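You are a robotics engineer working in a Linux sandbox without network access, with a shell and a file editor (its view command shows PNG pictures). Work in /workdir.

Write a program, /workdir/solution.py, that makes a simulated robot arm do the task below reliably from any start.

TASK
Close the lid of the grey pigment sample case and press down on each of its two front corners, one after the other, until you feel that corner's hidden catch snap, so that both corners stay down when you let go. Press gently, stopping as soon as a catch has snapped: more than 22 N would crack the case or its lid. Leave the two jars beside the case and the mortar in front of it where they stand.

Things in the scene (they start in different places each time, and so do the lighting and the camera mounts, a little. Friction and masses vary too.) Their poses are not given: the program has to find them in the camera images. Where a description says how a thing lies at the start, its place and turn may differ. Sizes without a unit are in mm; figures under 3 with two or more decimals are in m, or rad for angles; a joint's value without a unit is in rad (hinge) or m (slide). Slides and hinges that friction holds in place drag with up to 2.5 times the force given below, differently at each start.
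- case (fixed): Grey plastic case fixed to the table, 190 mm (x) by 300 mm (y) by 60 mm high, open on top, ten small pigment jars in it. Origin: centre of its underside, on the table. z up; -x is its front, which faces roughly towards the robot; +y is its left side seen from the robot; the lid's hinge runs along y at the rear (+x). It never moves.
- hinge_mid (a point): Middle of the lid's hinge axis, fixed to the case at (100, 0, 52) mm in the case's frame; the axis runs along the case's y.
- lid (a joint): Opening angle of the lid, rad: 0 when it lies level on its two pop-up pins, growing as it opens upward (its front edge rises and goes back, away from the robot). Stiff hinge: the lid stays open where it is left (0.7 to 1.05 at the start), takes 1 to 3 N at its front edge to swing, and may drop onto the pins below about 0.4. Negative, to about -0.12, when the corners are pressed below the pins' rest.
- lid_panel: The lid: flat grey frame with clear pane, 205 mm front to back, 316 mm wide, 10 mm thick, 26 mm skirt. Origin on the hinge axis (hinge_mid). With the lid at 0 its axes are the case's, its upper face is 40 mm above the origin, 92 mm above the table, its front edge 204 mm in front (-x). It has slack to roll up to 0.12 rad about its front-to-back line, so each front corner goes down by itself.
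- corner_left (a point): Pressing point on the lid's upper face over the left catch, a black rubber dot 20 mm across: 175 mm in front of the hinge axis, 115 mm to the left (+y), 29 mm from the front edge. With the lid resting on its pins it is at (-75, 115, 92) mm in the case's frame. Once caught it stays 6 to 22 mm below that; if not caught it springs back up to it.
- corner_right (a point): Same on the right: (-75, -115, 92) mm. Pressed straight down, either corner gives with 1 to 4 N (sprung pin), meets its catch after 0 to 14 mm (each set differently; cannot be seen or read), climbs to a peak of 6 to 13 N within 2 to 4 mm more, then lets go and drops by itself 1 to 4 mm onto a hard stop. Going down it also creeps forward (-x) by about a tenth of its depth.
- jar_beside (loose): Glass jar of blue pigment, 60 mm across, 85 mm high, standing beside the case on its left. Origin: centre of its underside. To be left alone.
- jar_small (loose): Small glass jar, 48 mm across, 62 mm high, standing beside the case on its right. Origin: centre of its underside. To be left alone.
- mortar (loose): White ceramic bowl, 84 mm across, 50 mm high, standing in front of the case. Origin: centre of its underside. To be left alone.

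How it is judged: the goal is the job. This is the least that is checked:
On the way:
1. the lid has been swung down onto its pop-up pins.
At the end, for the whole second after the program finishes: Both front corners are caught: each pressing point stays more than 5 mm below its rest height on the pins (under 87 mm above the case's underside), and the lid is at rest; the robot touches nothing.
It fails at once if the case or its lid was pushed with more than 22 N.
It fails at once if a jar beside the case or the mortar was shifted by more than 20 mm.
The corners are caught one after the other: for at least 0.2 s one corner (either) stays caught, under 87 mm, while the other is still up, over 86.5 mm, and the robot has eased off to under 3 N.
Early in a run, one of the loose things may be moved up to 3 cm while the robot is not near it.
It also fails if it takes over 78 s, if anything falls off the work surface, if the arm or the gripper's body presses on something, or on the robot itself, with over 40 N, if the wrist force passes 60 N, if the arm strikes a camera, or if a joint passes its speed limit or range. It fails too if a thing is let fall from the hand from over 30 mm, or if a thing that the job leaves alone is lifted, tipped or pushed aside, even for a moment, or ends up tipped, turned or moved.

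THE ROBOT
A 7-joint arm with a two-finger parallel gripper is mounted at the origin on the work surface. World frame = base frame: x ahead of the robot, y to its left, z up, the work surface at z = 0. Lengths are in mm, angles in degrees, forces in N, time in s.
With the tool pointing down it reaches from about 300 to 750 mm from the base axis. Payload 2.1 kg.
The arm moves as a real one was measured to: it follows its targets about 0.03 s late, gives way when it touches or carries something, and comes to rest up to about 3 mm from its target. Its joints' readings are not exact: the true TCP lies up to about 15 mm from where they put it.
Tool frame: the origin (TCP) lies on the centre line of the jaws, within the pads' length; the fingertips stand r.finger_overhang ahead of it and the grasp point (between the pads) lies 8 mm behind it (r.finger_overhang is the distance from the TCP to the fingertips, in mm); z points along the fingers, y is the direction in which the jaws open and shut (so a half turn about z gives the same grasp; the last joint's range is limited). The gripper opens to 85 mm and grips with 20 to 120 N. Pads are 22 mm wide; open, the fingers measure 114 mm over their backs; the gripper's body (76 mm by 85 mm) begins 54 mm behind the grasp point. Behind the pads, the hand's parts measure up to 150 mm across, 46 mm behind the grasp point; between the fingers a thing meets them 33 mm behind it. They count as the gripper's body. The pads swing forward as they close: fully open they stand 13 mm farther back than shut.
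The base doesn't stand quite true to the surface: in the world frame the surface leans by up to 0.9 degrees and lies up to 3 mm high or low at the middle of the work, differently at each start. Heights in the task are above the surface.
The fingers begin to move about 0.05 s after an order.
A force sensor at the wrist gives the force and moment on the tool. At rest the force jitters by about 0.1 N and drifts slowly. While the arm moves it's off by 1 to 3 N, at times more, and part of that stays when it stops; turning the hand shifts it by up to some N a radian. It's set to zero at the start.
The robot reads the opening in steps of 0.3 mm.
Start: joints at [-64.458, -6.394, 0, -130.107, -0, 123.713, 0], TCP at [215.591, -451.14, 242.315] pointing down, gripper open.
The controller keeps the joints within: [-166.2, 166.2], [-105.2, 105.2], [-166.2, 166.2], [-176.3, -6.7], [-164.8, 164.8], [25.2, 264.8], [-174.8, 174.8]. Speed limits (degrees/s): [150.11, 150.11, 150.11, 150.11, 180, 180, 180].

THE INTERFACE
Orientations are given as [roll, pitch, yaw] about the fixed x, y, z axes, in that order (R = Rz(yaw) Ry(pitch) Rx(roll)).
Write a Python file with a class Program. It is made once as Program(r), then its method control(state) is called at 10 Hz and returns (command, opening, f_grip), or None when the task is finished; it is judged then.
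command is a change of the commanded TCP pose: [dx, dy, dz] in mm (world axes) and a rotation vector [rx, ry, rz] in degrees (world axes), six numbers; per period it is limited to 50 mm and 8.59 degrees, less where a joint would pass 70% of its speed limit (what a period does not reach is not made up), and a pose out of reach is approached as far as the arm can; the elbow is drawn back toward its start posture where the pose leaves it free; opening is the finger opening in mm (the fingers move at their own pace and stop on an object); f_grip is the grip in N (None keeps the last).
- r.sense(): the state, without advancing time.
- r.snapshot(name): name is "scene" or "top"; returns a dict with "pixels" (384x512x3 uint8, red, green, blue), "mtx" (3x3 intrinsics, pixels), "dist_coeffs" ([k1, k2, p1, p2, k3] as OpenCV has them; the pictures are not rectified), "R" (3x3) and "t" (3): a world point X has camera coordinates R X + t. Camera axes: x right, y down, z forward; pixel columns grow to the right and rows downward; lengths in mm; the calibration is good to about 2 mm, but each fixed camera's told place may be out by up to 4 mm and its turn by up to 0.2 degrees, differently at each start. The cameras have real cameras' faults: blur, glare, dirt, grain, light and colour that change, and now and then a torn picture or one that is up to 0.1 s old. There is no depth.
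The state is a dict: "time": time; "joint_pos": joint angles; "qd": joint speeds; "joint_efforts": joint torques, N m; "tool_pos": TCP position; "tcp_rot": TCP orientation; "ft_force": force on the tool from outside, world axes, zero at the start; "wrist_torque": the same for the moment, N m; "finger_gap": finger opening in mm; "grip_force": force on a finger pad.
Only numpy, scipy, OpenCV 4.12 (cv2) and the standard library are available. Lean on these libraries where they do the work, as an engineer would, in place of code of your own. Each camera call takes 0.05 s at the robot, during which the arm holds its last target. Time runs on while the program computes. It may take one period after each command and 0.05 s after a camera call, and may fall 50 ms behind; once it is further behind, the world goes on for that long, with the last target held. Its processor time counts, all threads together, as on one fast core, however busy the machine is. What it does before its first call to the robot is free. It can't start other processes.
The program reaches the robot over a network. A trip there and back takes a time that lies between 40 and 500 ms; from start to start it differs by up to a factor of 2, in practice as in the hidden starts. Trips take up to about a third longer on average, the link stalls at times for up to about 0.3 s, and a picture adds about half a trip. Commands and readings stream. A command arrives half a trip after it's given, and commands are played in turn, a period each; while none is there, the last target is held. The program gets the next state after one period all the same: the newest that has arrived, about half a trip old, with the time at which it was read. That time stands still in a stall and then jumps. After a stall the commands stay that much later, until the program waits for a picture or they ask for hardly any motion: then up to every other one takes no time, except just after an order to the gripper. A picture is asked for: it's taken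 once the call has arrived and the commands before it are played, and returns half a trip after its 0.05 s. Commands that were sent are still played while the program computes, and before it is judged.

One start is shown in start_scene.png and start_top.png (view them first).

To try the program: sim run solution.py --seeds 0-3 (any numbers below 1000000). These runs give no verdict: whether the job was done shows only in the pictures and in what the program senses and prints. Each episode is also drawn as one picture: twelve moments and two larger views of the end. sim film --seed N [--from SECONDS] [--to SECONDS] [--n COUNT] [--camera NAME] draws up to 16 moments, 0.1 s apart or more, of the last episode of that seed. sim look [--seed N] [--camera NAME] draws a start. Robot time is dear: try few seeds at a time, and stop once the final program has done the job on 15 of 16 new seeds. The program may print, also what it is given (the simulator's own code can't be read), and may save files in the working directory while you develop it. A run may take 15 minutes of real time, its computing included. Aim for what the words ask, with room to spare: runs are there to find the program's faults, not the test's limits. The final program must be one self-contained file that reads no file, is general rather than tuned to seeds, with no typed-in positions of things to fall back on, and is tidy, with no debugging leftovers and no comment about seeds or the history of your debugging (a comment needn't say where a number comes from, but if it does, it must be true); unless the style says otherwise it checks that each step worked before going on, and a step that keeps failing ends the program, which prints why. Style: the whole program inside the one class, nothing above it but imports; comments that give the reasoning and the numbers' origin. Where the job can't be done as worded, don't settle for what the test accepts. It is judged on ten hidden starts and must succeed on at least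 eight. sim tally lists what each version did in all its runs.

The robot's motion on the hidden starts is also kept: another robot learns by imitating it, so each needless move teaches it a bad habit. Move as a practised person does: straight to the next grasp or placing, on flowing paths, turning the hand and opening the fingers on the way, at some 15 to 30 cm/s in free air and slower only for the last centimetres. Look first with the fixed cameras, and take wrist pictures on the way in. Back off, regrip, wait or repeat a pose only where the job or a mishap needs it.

View /workdir/start_scene.png

View /workdir/start_top.png

```bash
cd /workdir; ls -la; sim --help; sim run --help; sim look --help; sim film --help; python3 -V; nproc
```

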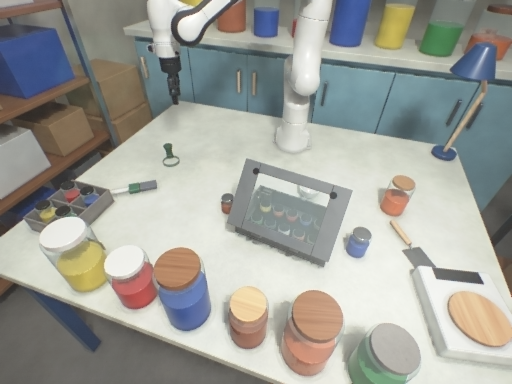

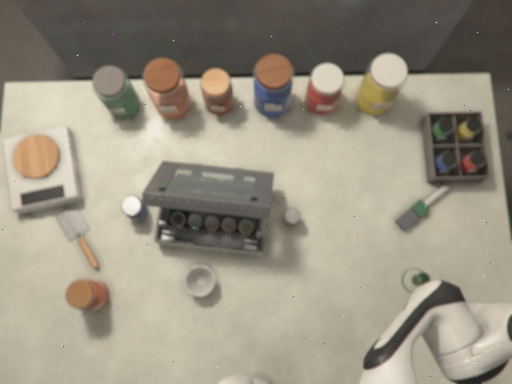

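```text
total 484
drwxr-xr-x  3 agent agent   4096 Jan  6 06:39 .
drwxr-xr-x 23 root  root    4096 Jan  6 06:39 ..
drwxr-xr-x  2 agent agent   4096 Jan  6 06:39 pics
-rw-r--r--  1 agent agent 242490 Jan  1  1970 start_scene.png
-rw-r--r--  1 agent agent 234048 Jan  1  1970 start_top.png
usage: sim [-h] {run,look,film,tally} ...

positional arguments:
  {run,look,film,tally}

options:
  -h, --help            show this help message and exit
usage: sim run [-h] [--seeds SEEDS] [--film] program

positional arguments:
  program

options:
  -h, --help     show this help message and exit
  --seeds SEEDS
  --film
usage: sim look [-h] [--seed SEED] [--camera CAMERA]

options:
  -h, --help       show this help message and exit
  --seed SEED
  --camera CAMERA
usage: sim film [-h] [--seed SEED] [--from START] [--to STOP] [--n N]
                [--camera CAMERA]

options:
  -h, --help       show this help message and exit
  --seed SEED
  --from START
  --to STOP
  --n N
  --camera CAMERA
Python 3.13.15
4
```

```bash
cd /workdir; python3 -c "
import cv2,numpy as np
a=cv2.imread('start_scene.png')[130:290,200:400];b=cv2.imread('start_top.png')[140:300,110:310]
cv2.imwrite('z.png',np.hstack([cv2.resize(x,None,fx=4,fy=4,interpolation=cv2.INTER_CUBIC) for x in (a,b)]))"; sim look --seed 1; sim look --seed 2 --camera top; ls pics; sim tally; pip list 2>/dev/null
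```

View /workdir/z.png

```text
picture: /workdir/pics/look_1.png
picture: /workdir/pics/look_2.png
look_1.png
look_2.png
no runs yet
```

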